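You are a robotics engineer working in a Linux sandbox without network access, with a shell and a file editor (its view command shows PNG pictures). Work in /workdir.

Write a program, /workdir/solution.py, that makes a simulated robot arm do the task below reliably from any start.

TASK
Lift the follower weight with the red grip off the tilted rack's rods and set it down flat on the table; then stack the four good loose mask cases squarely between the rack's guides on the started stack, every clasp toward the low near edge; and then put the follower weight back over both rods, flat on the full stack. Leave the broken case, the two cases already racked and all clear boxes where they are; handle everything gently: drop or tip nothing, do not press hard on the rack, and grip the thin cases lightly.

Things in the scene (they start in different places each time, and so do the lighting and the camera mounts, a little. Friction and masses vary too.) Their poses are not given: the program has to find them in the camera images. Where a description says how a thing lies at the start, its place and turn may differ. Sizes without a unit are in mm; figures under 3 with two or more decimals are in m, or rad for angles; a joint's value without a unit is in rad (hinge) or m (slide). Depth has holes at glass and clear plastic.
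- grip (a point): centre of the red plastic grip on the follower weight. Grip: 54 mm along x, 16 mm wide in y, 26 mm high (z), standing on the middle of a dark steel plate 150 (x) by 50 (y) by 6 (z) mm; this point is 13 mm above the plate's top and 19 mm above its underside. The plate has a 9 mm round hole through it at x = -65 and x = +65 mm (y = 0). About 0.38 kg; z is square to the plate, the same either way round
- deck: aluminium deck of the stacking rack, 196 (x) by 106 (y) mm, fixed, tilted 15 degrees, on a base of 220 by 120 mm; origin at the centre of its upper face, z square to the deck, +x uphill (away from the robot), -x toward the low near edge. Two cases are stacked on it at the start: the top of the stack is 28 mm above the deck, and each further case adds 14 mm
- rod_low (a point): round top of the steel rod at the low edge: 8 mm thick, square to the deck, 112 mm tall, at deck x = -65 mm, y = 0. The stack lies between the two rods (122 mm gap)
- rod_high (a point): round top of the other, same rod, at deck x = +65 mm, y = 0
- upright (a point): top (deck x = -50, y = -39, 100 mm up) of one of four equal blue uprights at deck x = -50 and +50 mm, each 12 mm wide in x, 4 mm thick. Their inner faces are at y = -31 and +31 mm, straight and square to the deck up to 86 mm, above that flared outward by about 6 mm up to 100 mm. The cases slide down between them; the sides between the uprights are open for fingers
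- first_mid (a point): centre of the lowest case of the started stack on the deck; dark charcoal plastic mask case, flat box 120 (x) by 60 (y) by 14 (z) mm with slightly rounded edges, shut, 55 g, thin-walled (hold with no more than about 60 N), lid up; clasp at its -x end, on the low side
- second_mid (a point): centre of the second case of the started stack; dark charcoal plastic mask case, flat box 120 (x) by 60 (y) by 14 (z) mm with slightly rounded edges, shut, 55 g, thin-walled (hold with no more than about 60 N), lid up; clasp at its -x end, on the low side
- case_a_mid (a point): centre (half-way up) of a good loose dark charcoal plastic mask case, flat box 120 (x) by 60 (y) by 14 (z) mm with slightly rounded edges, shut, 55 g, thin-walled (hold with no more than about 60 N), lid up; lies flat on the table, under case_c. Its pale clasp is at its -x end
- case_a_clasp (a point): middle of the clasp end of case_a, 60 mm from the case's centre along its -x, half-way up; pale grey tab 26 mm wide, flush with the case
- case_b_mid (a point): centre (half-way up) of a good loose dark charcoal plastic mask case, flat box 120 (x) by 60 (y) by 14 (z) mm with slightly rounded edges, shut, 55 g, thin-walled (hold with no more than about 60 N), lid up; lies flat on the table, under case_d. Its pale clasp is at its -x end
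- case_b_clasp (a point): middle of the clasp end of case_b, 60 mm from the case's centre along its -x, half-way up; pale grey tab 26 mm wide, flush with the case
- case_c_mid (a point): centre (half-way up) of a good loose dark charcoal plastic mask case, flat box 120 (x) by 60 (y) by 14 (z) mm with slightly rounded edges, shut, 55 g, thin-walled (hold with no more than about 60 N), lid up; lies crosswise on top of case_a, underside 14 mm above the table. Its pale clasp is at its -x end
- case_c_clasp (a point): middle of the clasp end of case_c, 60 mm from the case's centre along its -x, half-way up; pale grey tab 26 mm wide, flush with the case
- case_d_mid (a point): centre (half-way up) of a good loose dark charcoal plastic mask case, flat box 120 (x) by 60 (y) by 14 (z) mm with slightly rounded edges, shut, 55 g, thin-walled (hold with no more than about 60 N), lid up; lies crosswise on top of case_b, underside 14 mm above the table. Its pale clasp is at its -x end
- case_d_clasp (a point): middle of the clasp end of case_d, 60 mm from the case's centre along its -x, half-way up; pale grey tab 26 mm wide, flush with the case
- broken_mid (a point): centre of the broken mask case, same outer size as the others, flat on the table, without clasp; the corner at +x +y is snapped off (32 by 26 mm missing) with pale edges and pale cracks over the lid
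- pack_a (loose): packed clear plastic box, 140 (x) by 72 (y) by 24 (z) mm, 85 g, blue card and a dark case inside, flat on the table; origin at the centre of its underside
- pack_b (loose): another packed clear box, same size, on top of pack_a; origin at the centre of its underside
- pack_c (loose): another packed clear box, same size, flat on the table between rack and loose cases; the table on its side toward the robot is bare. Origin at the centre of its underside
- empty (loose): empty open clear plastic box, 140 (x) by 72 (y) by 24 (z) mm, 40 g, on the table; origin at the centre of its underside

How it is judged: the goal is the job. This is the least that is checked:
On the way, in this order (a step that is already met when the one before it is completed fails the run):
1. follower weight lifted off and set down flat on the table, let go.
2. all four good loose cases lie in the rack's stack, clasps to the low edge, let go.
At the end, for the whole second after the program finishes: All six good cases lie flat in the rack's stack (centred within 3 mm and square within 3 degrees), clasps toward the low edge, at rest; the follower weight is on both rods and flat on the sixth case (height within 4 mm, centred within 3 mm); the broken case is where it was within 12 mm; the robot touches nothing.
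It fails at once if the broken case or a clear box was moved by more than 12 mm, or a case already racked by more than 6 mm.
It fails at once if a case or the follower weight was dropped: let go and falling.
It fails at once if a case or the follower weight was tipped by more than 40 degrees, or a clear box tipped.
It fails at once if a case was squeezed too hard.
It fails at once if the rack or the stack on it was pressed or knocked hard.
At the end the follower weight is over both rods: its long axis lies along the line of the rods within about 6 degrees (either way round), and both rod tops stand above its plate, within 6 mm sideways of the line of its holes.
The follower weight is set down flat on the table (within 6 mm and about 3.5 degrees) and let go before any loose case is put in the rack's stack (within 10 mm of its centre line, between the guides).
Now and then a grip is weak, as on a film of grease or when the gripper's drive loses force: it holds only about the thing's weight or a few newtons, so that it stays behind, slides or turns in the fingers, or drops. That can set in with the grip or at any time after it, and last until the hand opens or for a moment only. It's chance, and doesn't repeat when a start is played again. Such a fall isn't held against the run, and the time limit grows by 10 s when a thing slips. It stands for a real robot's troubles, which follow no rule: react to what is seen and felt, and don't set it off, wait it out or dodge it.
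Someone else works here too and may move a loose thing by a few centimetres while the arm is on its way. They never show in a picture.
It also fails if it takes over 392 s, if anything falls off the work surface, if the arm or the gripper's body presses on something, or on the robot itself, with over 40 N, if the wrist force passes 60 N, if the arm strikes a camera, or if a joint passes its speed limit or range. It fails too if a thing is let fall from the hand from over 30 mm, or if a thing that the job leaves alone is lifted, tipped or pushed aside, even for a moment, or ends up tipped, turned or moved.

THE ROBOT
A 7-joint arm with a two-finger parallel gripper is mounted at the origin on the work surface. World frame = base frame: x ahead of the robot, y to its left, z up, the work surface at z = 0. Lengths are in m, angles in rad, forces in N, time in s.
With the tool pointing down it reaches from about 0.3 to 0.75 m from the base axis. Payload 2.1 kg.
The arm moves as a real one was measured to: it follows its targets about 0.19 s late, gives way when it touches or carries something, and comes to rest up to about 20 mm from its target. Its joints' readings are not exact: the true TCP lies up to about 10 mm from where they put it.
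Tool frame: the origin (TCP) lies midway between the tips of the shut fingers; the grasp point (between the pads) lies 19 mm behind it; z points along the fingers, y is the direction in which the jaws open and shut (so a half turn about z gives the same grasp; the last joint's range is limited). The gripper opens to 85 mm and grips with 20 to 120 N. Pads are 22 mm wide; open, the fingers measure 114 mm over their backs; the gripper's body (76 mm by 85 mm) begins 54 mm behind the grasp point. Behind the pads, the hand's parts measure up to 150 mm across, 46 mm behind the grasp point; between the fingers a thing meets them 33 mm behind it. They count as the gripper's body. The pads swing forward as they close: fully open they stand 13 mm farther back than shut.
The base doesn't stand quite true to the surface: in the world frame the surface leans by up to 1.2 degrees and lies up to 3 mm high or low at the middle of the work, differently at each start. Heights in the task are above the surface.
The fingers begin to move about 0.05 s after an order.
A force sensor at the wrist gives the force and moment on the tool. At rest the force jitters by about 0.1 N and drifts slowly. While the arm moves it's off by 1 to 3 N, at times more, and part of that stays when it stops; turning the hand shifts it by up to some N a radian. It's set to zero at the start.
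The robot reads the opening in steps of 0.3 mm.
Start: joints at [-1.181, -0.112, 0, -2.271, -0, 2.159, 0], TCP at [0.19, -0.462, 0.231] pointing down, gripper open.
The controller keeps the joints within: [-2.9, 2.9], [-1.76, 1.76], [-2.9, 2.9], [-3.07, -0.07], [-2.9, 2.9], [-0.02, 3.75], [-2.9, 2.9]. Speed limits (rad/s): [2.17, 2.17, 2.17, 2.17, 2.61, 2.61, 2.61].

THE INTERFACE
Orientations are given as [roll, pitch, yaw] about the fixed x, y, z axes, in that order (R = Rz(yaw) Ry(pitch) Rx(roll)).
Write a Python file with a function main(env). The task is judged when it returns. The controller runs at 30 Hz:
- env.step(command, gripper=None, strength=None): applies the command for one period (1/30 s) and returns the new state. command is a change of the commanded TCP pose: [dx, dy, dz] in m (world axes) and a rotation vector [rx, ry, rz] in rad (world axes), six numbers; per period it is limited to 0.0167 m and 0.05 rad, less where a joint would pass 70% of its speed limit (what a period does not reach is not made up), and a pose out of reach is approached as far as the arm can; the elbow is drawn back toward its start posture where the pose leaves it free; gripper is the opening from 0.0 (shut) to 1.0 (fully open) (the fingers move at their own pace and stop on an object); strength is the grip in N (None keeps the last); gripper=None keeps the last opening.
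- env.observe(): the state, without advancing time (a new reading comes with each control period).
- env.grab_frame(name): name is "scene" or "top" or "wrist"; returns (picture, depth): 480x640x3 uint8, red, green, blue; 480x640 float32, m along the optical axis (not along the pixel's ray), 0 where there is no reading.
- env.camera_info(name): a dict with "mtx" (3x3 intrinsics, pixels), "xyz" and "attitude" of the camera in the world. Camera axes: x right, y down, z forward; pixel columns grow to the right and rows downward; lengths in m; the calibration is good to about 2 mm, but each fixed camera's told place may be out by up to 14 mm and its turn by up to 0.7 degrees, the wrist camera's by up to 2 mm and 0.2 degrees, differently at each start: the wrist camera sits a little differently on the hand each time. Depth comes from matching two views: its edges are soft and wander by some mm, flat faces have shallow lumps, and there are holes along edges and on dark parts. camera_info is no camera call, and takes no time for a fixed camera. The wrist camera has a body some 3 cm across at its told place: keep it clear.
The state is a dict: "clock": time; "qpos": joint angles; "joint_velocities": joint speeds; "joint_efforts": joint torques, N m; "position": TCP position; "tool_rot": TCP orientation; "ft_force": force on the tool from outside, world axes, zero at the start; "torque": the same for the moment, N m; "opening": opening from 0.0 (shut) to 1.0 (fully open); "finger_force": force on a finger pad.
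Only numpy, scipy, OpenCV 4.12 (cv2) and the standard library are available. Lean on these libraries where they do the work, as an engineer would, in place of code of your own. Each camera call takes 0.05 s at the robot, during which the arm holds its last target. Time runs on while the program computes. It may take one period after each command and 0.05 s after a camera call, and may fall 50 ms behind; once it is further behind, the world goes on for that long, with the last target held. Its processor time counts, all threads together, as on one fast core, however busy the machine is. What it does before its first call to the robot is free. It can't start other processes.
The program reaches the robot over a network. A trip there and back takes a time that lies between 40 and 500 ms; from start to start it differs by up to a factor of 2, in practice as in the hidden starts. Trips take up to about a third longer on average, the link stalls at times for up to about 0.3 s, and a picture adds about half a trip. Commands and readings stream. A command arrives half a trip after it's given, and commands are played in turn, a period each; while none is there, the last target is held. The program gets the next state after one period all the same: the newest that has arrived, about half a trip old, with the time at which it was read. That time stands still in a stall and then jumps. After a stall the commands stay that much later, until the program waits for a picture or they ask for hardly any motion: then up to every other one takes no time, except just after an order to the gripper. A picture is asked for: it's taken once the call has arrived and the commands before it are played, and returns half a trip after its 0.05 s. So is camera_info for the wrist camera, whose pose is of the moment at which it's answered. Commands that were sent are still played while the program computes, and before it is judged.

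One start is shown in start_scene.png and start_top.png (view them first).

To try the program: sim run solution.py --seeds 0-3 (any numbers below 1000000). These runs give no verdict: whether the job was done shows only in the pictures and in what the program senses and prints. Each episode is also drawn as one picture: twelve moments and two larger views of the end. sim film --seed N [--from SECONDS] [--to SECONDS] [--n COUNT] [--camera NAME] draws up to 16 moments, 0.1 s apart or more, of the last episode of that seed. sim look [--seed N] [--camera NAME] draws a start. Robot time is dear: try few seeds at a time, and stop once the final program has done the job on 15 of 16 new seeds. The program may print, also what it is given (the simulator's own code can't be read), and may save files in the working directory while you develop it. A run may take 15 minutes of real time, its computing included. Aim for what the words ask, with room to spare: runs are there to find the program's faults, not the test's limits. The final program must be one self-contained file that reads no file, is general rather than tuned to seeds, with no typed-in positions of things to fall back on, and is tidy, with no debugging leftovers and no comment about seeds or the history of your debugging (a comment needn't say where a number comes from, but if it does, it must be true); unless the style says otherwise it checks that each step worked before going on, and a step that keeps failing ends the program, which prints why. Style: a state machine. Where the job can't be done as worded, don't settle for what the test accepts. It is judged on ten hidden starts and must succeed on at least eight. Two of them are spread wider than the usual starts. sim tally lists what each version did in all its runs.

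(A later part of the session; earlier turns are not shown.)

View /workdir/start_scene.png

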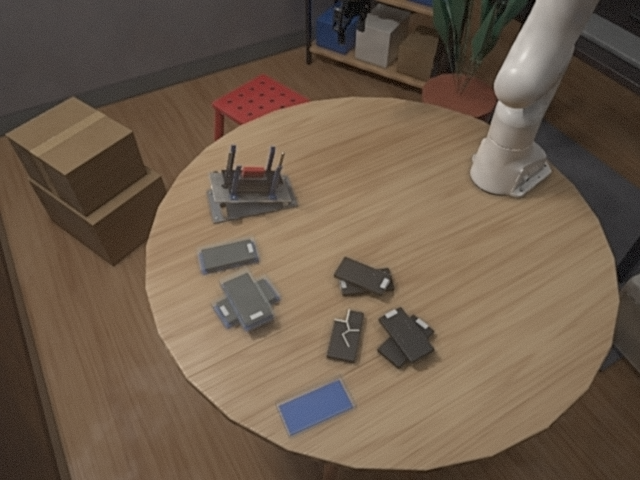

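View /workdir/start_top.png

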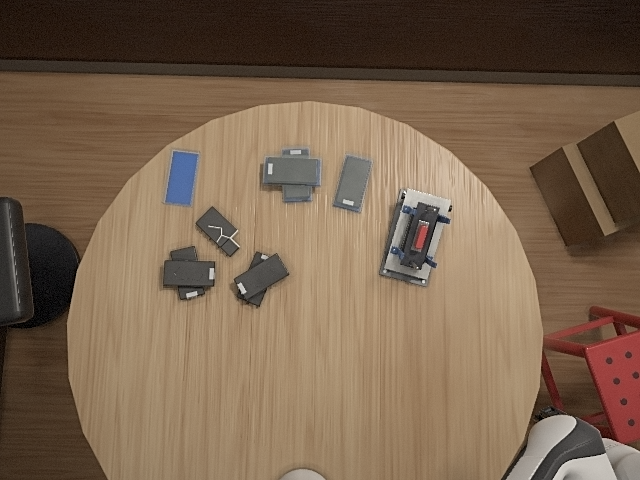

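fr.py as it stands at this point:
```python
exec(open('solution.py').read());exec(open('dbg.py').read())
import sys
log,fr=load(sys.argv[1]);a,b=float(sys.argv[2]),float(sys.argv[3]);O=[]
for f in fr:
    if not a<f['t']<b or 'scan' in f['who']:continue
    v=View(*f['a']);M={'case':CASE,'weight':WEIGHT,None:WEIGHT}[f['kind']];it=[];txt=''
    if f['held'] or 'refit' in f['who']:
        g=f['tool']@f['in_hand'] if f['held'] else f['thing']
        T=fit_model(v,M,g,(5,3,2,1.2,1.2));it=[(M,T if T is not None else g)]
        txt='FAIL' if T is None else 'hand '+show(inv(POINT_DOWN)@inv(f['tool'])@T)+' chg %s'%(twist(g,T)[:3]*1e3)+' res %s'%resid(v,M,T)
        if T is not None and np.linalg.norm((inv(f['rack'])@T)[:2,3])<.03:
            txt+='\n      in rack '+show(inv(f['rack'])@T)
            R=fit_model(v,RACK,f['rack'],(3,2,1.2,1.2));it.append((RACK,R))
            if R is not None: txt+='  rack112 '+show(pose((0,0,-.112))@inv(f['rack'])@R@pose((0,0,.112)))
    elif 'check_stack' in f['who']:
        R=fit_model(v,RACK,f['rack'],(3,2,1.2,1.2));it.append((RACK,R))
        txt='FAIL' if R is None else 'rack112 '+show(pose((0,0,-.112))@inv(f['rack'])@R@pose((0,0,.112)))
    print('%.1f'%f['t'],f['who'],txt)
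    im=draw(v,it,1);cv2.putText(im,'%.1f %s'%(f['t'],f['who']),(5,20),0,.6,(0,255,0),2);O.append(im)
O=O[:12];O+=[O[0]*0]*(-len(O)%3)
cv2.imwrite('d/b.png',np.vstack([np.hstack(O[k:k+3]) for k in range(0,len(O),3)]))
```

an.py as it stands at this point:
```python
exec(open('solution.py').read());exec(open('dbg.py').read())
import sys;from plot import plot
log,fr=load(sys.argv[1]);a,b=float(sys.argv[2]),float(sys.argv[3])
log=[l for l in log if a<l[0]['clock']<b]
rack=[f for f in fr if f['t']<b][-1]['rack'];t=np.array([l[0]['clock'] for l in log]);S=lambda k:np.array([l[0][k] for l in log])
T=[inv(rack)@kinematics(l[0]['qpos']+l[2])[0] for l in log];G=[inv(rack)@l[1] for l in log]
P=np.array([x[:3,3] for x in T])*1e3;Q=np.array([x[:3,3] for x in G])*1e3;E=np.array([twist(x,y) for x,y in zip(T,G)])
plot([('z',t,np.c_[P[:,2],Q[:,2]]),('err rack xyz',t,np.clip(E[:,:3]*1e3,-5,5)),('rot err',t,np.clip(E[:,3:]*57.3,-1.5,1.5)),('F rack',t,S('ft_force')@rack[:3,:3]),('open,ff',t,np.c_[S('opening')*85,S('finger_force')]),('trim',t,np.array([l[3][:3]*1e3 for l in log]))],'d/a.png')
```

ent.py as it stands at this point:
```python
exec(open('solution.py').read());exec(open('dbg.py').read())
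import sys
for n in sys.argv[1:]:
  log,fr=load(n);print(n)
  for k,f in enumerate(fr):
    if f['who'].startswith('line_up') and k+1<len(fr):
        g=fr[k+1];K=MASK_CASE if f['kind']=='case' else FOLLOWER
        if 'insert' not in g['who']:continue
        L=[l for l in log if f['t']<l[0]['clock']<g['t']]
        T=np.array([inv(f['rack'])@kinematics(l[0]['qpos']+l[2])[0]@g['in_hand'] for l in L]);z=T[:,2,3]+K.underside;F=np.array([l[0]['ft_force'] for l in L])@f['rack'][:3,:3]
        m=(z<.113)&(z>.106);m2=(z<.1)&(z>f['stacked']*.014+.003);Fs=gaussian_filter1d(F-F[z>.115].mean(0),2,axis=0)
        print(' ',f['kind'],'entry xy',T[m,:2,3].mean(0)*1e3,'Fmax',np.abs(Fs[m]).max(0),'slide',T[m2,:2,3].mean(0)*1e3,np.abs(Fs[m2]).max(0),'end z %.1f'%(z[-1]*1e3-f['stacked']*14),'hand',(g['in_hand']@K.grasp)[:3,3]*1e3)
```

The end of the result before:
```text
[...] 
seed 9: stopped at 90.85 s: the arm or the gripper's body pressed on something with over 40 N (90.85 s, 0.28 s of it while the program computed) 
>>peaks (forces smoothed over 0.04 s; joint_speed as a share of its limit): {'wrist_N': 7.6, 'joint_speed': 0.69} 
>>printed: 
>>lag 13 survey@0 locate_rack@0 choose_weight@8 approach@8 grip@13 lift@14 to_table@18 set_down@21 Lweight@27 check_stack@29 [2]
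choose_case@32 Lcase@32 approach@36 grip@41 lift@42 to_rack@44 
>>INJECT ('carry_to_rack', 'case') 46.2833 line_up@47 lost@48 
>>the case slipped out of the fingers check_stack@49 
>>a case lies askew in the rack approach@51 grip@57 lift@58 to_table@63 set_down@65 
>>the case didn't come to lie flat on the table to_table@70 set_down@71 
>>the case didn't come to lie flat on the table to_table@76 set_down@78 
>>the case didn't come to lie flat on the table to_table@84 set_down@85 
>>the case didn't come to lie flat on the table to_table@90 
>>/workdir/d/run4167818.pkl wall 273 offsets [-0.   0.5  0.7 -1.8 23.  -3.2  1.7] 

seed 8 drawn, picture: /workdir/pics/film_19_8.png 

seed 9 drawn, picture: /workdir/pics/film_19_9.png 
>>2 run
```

```bash
cd /workdir; python3 fr.py d/run3982865.pkl 20 31 2>/dev/null; cp d/b.png d/c.png;python3 fr.py d/run3981933.pkl 20 26 2>/dev/null; python3 -c "
import cv2,numpy as np
cv2.imwrite('d/c.png',np.vstack([cv2.imread('d/c.png')[:480],cv2.imread('d/b.png')[:480]]))"; python3 fr.py d/run4167818.pkl 47 90 2>/dev/null; python3 an.py d/run4167818.pkl 44 95;  sim film --seed 9 --from 46 --to 90.8 --n 16
```

View /workdir/d/c.png

View /workdir/d/b.png

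View /workdir/pics/film_19_9.png

```text
23.9 look_from<look_at_weight 
25.9 look_from<look_at_weight 
27.8 look_from<look_at_weight 
29.7 look_from<look_at_weight 
23.5 look_from<look_at_weight 
25.1 look_from<look_at_weight 
47.9 line_up<run FAIL
51.1 look_from<check_stack rack112 p [ 0.   -0.07  0.08] rpy [-0.02 -0.06 -0.04]
54.8 refit_thing<approach hand p [  3.61   0.49 -21.31] rpy [ 0.44 33.83  0.06] chg [ 0.81 -0.77  0.17] res [ 0.09  0.01 -0.15 -0.21  0.01 -0.22 -0.01  0.1 ]
      in rack p [-11.26 -20.78  73.26] rpy [  3.95  43.75 -41.9 ]  rack112 p [ 0.73 -0.69  0.27] rpy [-0.14 -0.24 -0.04]
57.3 refit_thing<approach hand p [ 2.35 -0.39  2.18] rpy [-0.17 33.87  0.02] chg [-0.36 -0.38 -0.08] res [ 0.07  0.05 -0.16 -0.19 -0.   -0.22 -0.02  0.08]
      in rack p [-11.59 -21.19  73.24] rpy [  3.66  43.73 -41.98]  rack112 p [ 0.45 -1.03  0.37] rpy [-0.29 -0.23 -0.06]
62.8 lift<run hand p [2.1 1.5 1.2] rpy [ 0.17 33.29  1.3 ] chg [ 1.59  0.86 -0.97] res [-0.04 -0.02  0.03  0.05  0.   -0.21 -0.08 -0.03]
      in rack p [ -7.85 -19.37 188.9 ] rpy [  4.59  42.97 -40.19]  rack112 p [ 2.77 -0.42 -0.97] rpy [-0.41  0.7  -0.3 ]
66.0 set_down<run hand p [2.12 1.59 1.23] rpy [ 0.23 33.34  1.3 ] chg [0.05 0.07 0.05] res [-0.03 -0.01  0.09  0.12  0.01 -0.14 -0.19 -0.06]
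69.1 lower_onto<set_down hand p [2.19 1.6  1.19] rpy [ 0.23 33.33  1.27] chg [ 0.05 -0.03  0.01] res [-0.13 -0.04  0.06  0.08 -0.03 -0.11 -0.21 -0.05]
72.1 set_down<run hand p [2.1  1.59 1.29] rpy [ 0.25 33.35  1.32] chg [-0.11  0.1   0.05] res [ 0.03 -0.01  0.08  0.08  0.01 -0.15 -0.19 -0.04]
75.3 lower_onto<set_down hand p [2.18 1.6  1.18] rpy [ 0.21 33.33  1.28] chg [ 0.09 -0.08 -0.04] res [-0.1  -0.04  0.08  0.07 -0.02 -0.1  -0.2  -0.03]
79.6 set_down<run hand p [2.21 1.59 1.2 ] rpy [ 0.16 33.28  1.21] chg [-0.   -0.    0.05] res [-0.04 -0.06  0.04  0.02 -0.02 -0.08 -0.18 -0.02]
82.8 lower_onto<set_down hand p [2.37 1.58 1.29] rpy [ 0.16 32.07  1.17] chg [ 0.07 -0.05  0.17] res [ 1.51 -0.02 -0.01 -0.02  0.02 -0.06 -0.17 -0.  ]
86.0 set_down<run hand p [2.1  1.57 1.29] rpy [ 0.17 33.29  1.26] chg [-0.25  0.08 -0.12] res [ 0.22  0.01  0.09  0.07  0.03 -0.17 -0.12 -0.05]
89.2 lower_onto<set_down hand p [2.14 1.61 1.28] rpy [ 0.19 33.32  1.26] chg [0.04 0.03 0.02] res [ 0.05  0.02  0.06  0.06  0.01 -0.14 -0.15 -0.04]
picture: /workdir/pics/part_1_9.png
```

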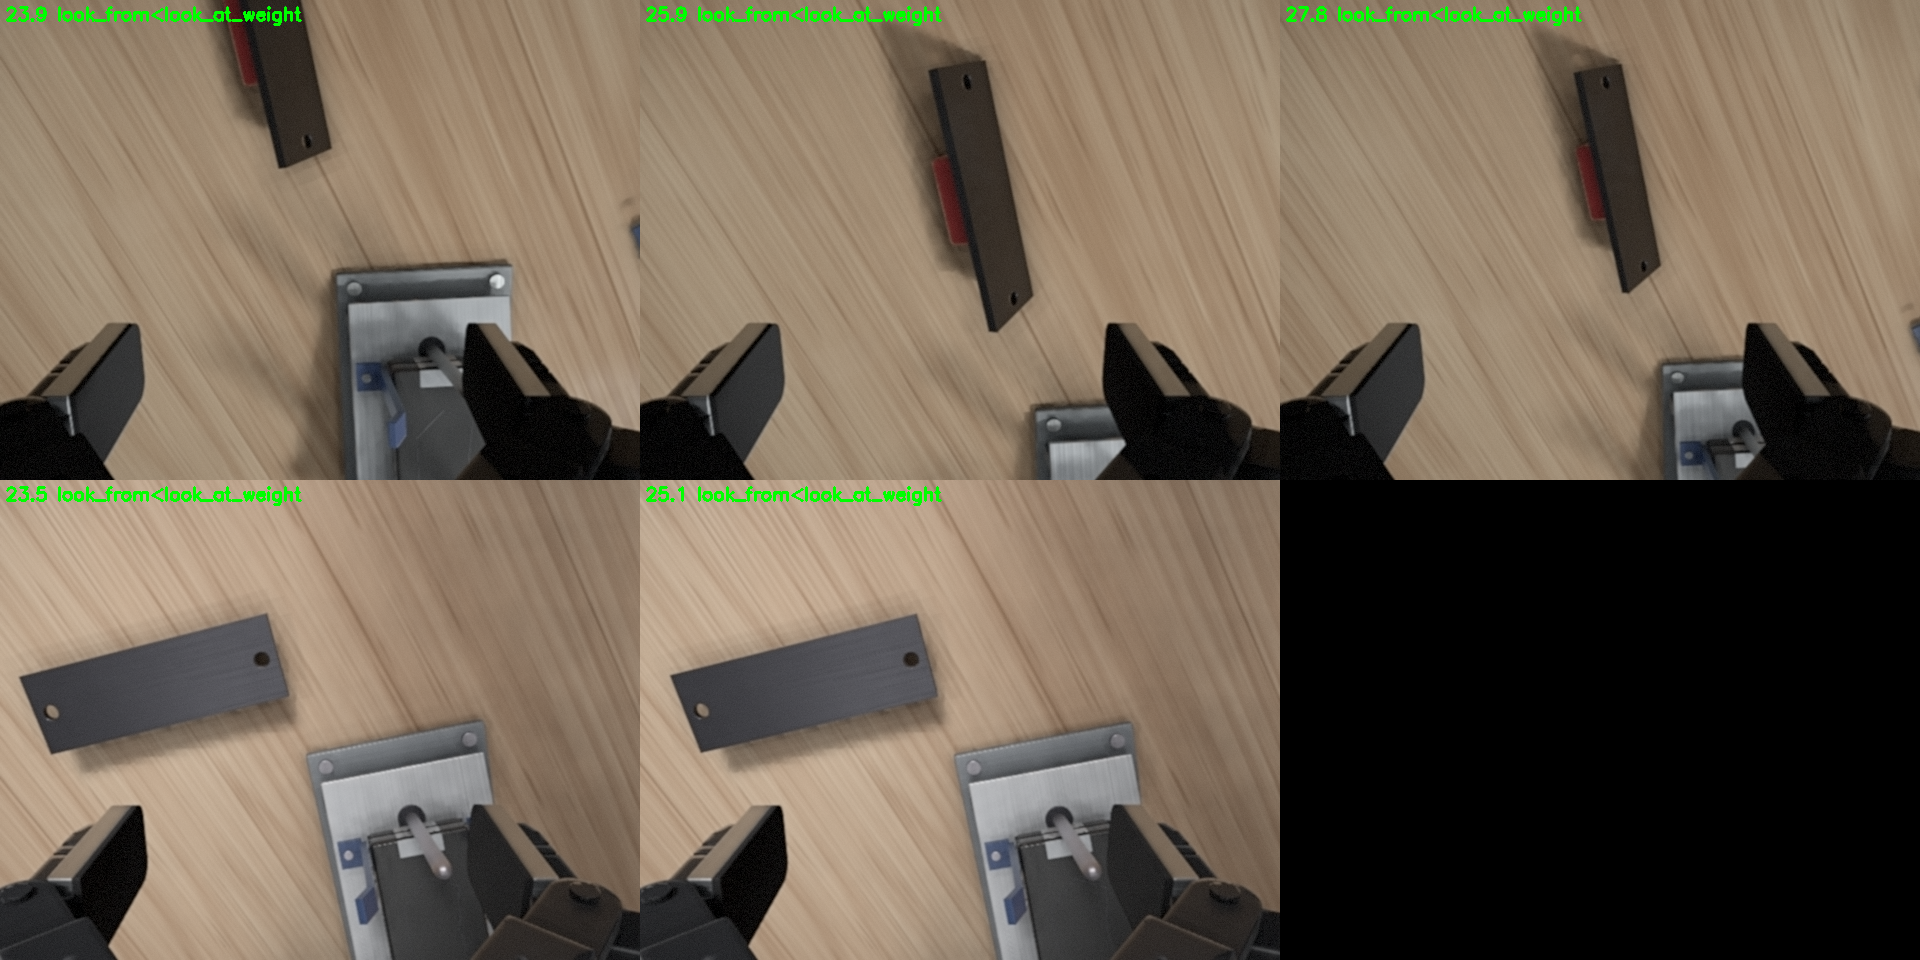

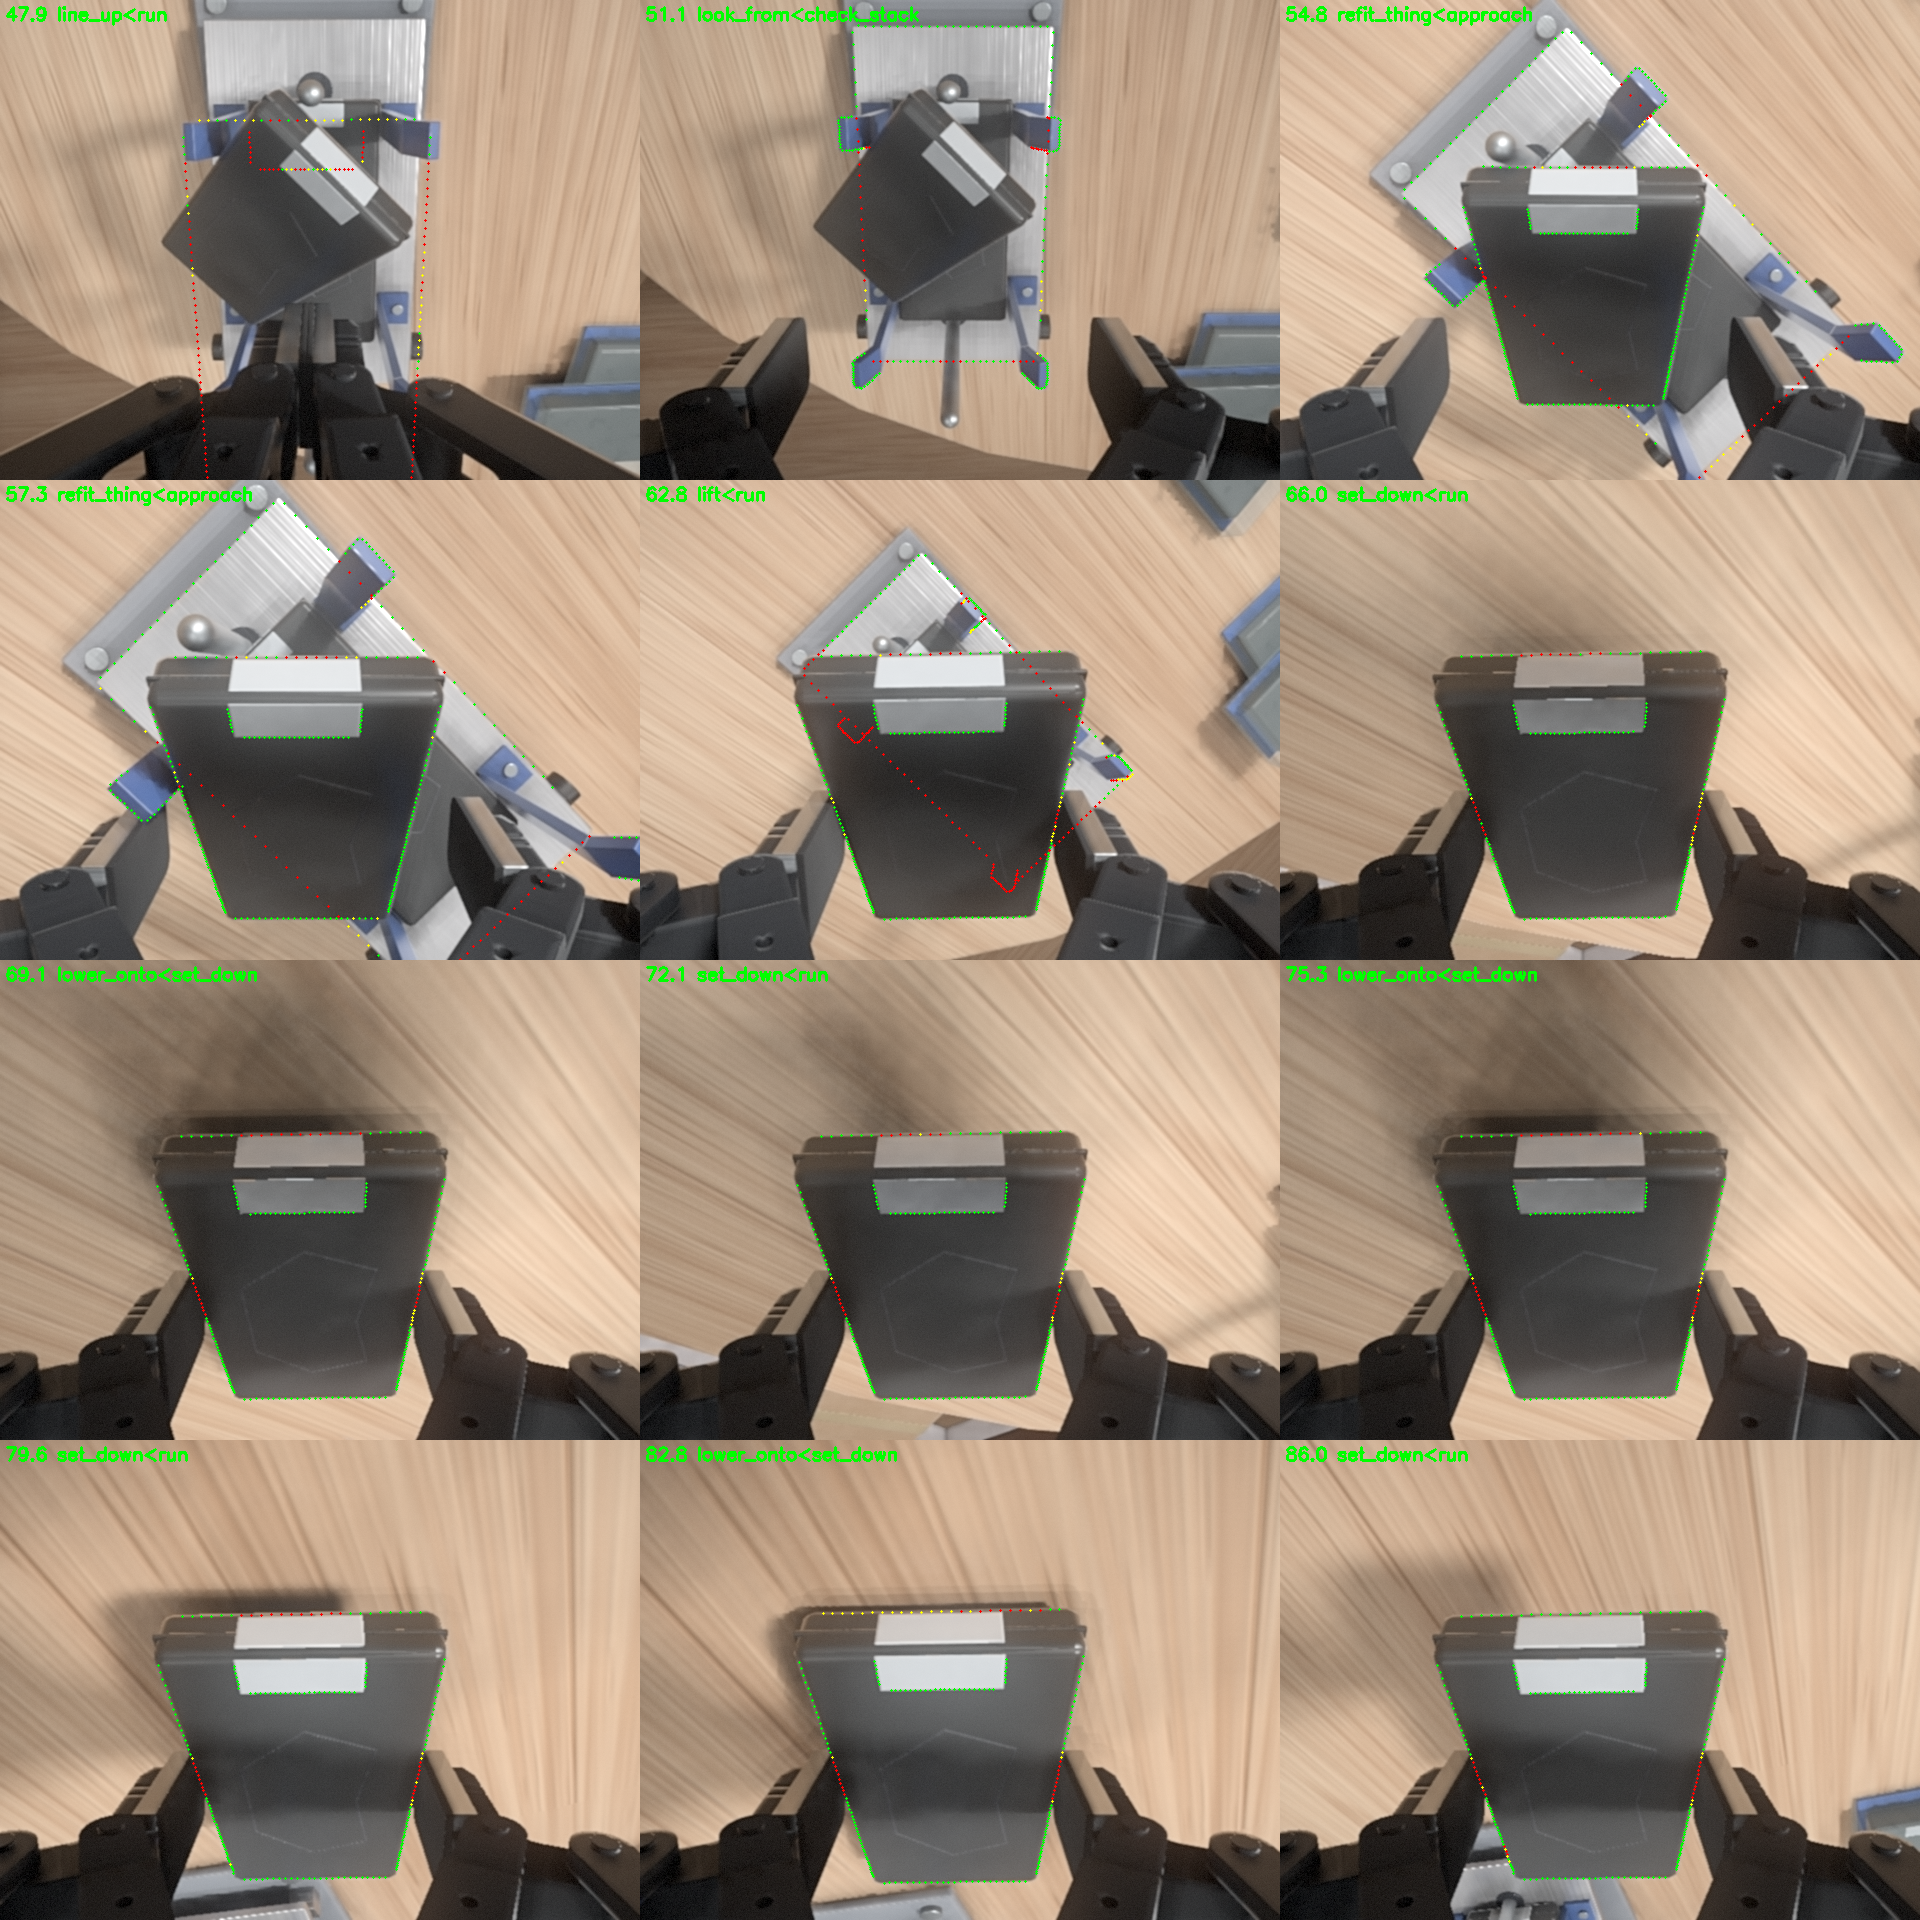

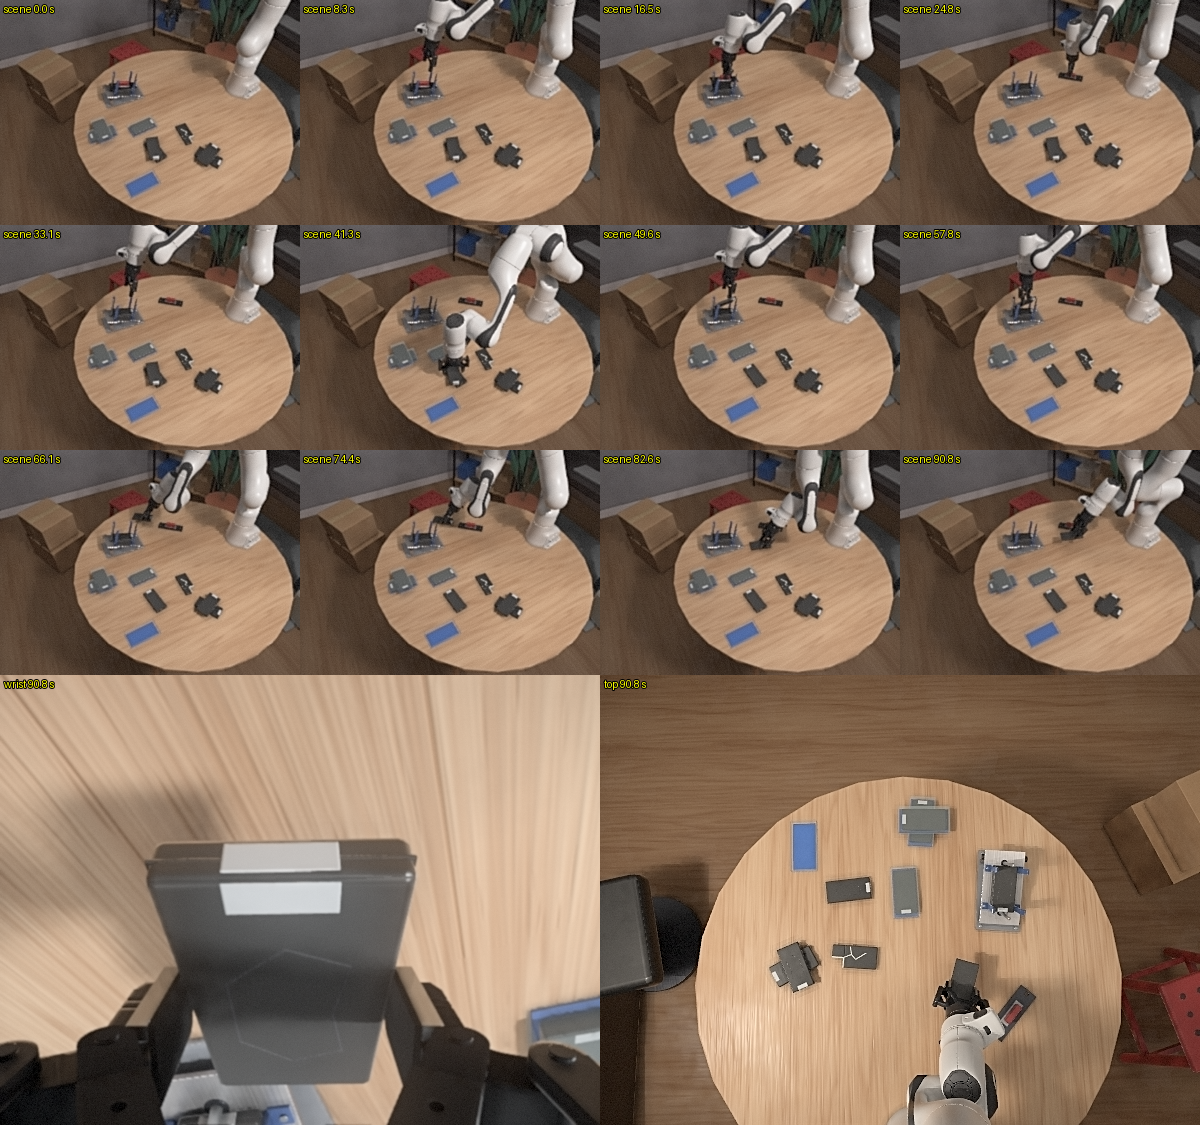

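```bash
cd /workdir; cat > t7.py <<'E'
exec(open('solution.py').read());exec(open('dbg.py').read())
for n in ['d/run4167818.pkl','d/run4233294.pkl']:
  log,fr=load(n)
  for f in fr:
    if 'lower_onto<set' in f['who']:
        st=[l[0] for l in log if l[0]['clock']<f['t']+.1]
        th=inv(f['table'])@f['tool']@f['in_hand'];print(f['t'],f['tool'][:3,3]*1e3,'z',th[2,3]*1e3,'tilt',tilt_of(th)/DEG,'err',twist(f['tool'],f['goal'])*[1e3,1e3,1e3,57,57,57],st[-1]['qpos'],st[-1]['ft_force']-st[-60]['ft_force'],'hand',tilt_of(f['in_hand'])/DEG)
E
python3 t7.py; python3 ent.py d/run*pkl;  python3 fr.py d/run4233294.pkl 33 85 2>/dev/null | cut -c1-150
```

View /workdir/d/b.png

```text
25.3333 [ 297.92 -269.26   18.72] z 0.10263756490474889 tilt 0.13784501591729734 err [ 0.24  0.14 -3.61  0.13  0.05  0.04] [-0.69  0.11 -0.04 -2.72 -0.05  2.83  0.03] [ 0.02 -0.01  4.53] hand 0.024030368643215966
69.075 [ 428.95 -389.63   20.04] z 14.622201378074767 tilt 2.0457851792425075 err [  3.37 -13.72 -11.03  -1.79  -0.97  -0.24] [-0.79  0.46  0.08 -2.51  0.11  3.54 -0.1 ] [ 0.06 -0.2  -0.18] hand 33.332661836646764
75.3 [ 428.54 -389.53   20.2 ] z 14.658519141970693 tilt 2.0887581033433413 err [  3.83 -13.87 -11.07  -1.82  -1.    -0.14] [-0.75  0.46  0.02 -2.52  0.03  3.53 -0.02] [-0.14 -0.16 -0.48] hand 33.34863052497481
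82.8083 [ 432.82 -155.2    12.72] z 9.434436108550722 tilt 3.5710593630481378 err [-10.21  31.05  -6.06  -1.95  -2.95   2.65] [-0.46  0.35  0.1  -2.85 -0.01  3.72 -0.03] [0.11 1.33 1.78] hand 33.28014039698847
89.2333 [ 383.15 -129.57   52.82] z 50.66343731117625 tilt 3.2405866274430064 err [-50.33  50.32 -46.97  -1.87  -2.58   4.51] [-2.63 -0.19  2.2  -3.04 -0.4   3.72  0.32] [0.05 0.29 0.09] hand 33.289728830902376
24.975 [ 295.82 -271.57   15.26] z 0.23345888506184387 tilt 0.17086796629384501 err [ 0.38  0.34 -3.74  0.16  0.05  0.03] [-0.72  0.12 -0.02 -2.71 -0.05  2.84  0.03] [-0.68 -0.27  3.95] hand 0.2744052951220372
49.1583 [385.98  -3.25  -0.42] z 6.0072871106975105 tilt 0.09988675788386249 err [ 0.29  1.18 -2.51  0.09  0.03  0.06] [ 0.03  0.15 -0.03 -2.75 -0.03  2.91  1.58] [ 0.12 -0.31  0.67] hand 0.2025446216033343
87.4417 [343.47 -85.52  39.65] z 41.394877255267915 tilt 3.320724711824343 err [ -7.54  24.08 -37.88  -2.63  -1.98   2.82] [-0.17  0.02  0.17 -2.76  2.14  3.21 -1.93] [ 0.1   0.2  -0.18] hand 21.61627608893017
93.0583 [346.87 -88.94  37.12] z 38.78059911908863 tilt 3.396683328102701 err [-10.95  27.5  -35.22  -2.9   -1.72   2.82] [ 0.01  0.03 -0.03 -2.75  2.14  3.19 -1.94] [-0.11  0.46 -0.27] hand 21.615666817258766
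100.075 [315.22 117.03  15.55] z 18.17987278516576 tilt 4.215854987812682 err [-39.15  81.37 -14.07  -1.97  -3.7   13.2 ] [-0.94 -0.57  1.69 -2.92  1.98  2.63 -1.47] [ 0.29 -0.08 -0.42] hand 21.672596162716108
106.4083 [264.33 196.84   9.2 ] z 12.184256110281279 tilt 4.416677340683536 err [-48.31  81.48  -8.19  -0.76  -4.31  14.12] [-0.69 -0.54  1.72 -2.92  2.01  2.66 -1.5 ] [ 0.11 -0.43  0.06] hand 21.525663769178472
112.8583 [210.6  276.62   7.24] z 9.851411378734076 tilt 4.062940384680999 err [-54.52  81.71  -6.04  -0.04  -4.01  14.72] [-0.48 -0.59  1.79 -2.87  2.02  2.64 -1.44] [-0.24  0.05  4.49] hand 21.54623006073846
d/run3981933.pkl
d/run3982865.pkl
d/run4167818.pkl
d/run4233294.pkl
34.4 look_from<look_at_case 
37.0 refit_thing<approach hand p [  0.54   1.75 -15.14] rpy [ -0.43   0.04 179.95] chg [ 0.07 -0.5   0.18] res [  nan  0.16 -0.07 -0.03 -0.15 -0.14 -0
39.8 refit_thing<approach hand p [-1.51  1.75  8.82] rpy [ -0.27  -0.24 179.88] chg [-0.81 -0.02  0.22] res [  nan  0.05 -0.06 -0.08   nan   nan   nan
42.2 lift<run hand p [-1.66 -0.05  8.79] rpy [ -0.23  -0.16 179.89] chg [-1.61 -0.41 -0.41] res [  nan -0.04  0.02  0.04   nan   nan   nan -0.01]
46.0 set_down<run hand p [-0.6  -0.13  8.83] rpy [ -0.11  -0.17 179.98] chg [-0.07 -1.06  0.06] res [  nan -0.    0.03  0.06   nan   nan   nan -0.01]
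49.2 lower_onto<set_down hand p [-0.57 -0.19  9.84] rpy [  0.    -0.33 179.87] chg [-0.06 -0.02  1.03] res [  nan -0.01 -0.02 -0.03   nan   nan   nan 
55.4 look_from<look_at_case 
58.1 refit_thing<approach hand p [  0.16  -0.21 -15.57] rpy [ 0.13  0.02 -0.07] chg [ 0.03 -0.    0.24] res [-0.19 -0.12 -0.07 -0.01 -0.03 -0.09 -0.41
61.1 refit_thing<approach hand p [0.36 0.85 8.52] rpy [ 0.14 -0.02 -0.09] chg [ 0.17 -0.1   0.1 ] res [-0.17   nan -0.1  -0.07 -0.06 -0.1  -0.36  0.05
63.3 lift<run hand p [ 0.11 -0.01  8.39] rpy [ 0.03 -0.04 -0.08] chg [ 0.    0.11 -0.81] res [-0.15   nan  0.02  0.02 -0.04 -0.24 -0.22 -0.01]
67.2 line_up<run FAIL
70.4 look_from<check_stack rack112 p [-0.14 -0.25 -0.04] rpy [-0.05  0.05 -0.09]
73.8 refit_thing<approach hand p [  2.39  -0.15 -18.86] rpy [-0.15 21.55 -0.14] chg [-0.12 -0.51  0.17] res [-0.21  0.05 -0.13 -0.3  -0.02 -0.01 -0.43
      in rack p [ -7.21 -12.19  65.31] rpy [  4.25  31.51 -18.44]  rack112 p [-0.21 -0.68  0.44] rpy [-0.17 -0.18 -0.08]
76.2 refit_thing<approach hand p [1.87 0.16 4.27] rpy [ 0.23 21.58  0.04] chg [0.1  0.14 0.07] res [-0.22  0.05 -0.15 -0.33 -0.05 -0.02 -0.45  0.09]
      in rack p [ -7.1  -12.04  65.33] rpy [  4.32  31.5  -18.44]  rack112 p [-0.17 -0.54  0.52] rpy [-0.19 -0.22 -0.08]
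81.2 lift<run hand p [ 1.89 -0.    4.04] rpy [ 0.34 21.57  0.2 ] chg [ 0.09  0.08 -0.74] res [ 0.01 -0.01 -0.    0.   -0.05 -0.08 -0.39 -0.01]
      in rack p [ -4.94 -12.23 176.53] rpy [  4.58  31.27 -18.11]  rack112 p [-0.5  -1.17  0.51] rpy [-0.16 -0.2  -0.21]
84.3 set_down<run hand p [1.86 0.03 4.11] rpy [ 0.41 21.62  0.22] chg [-0.05  0.05  0.07] res [-0.26  0.02 -0.03 -0.02 -0.03 -0.09 -0.43  0.03]
```

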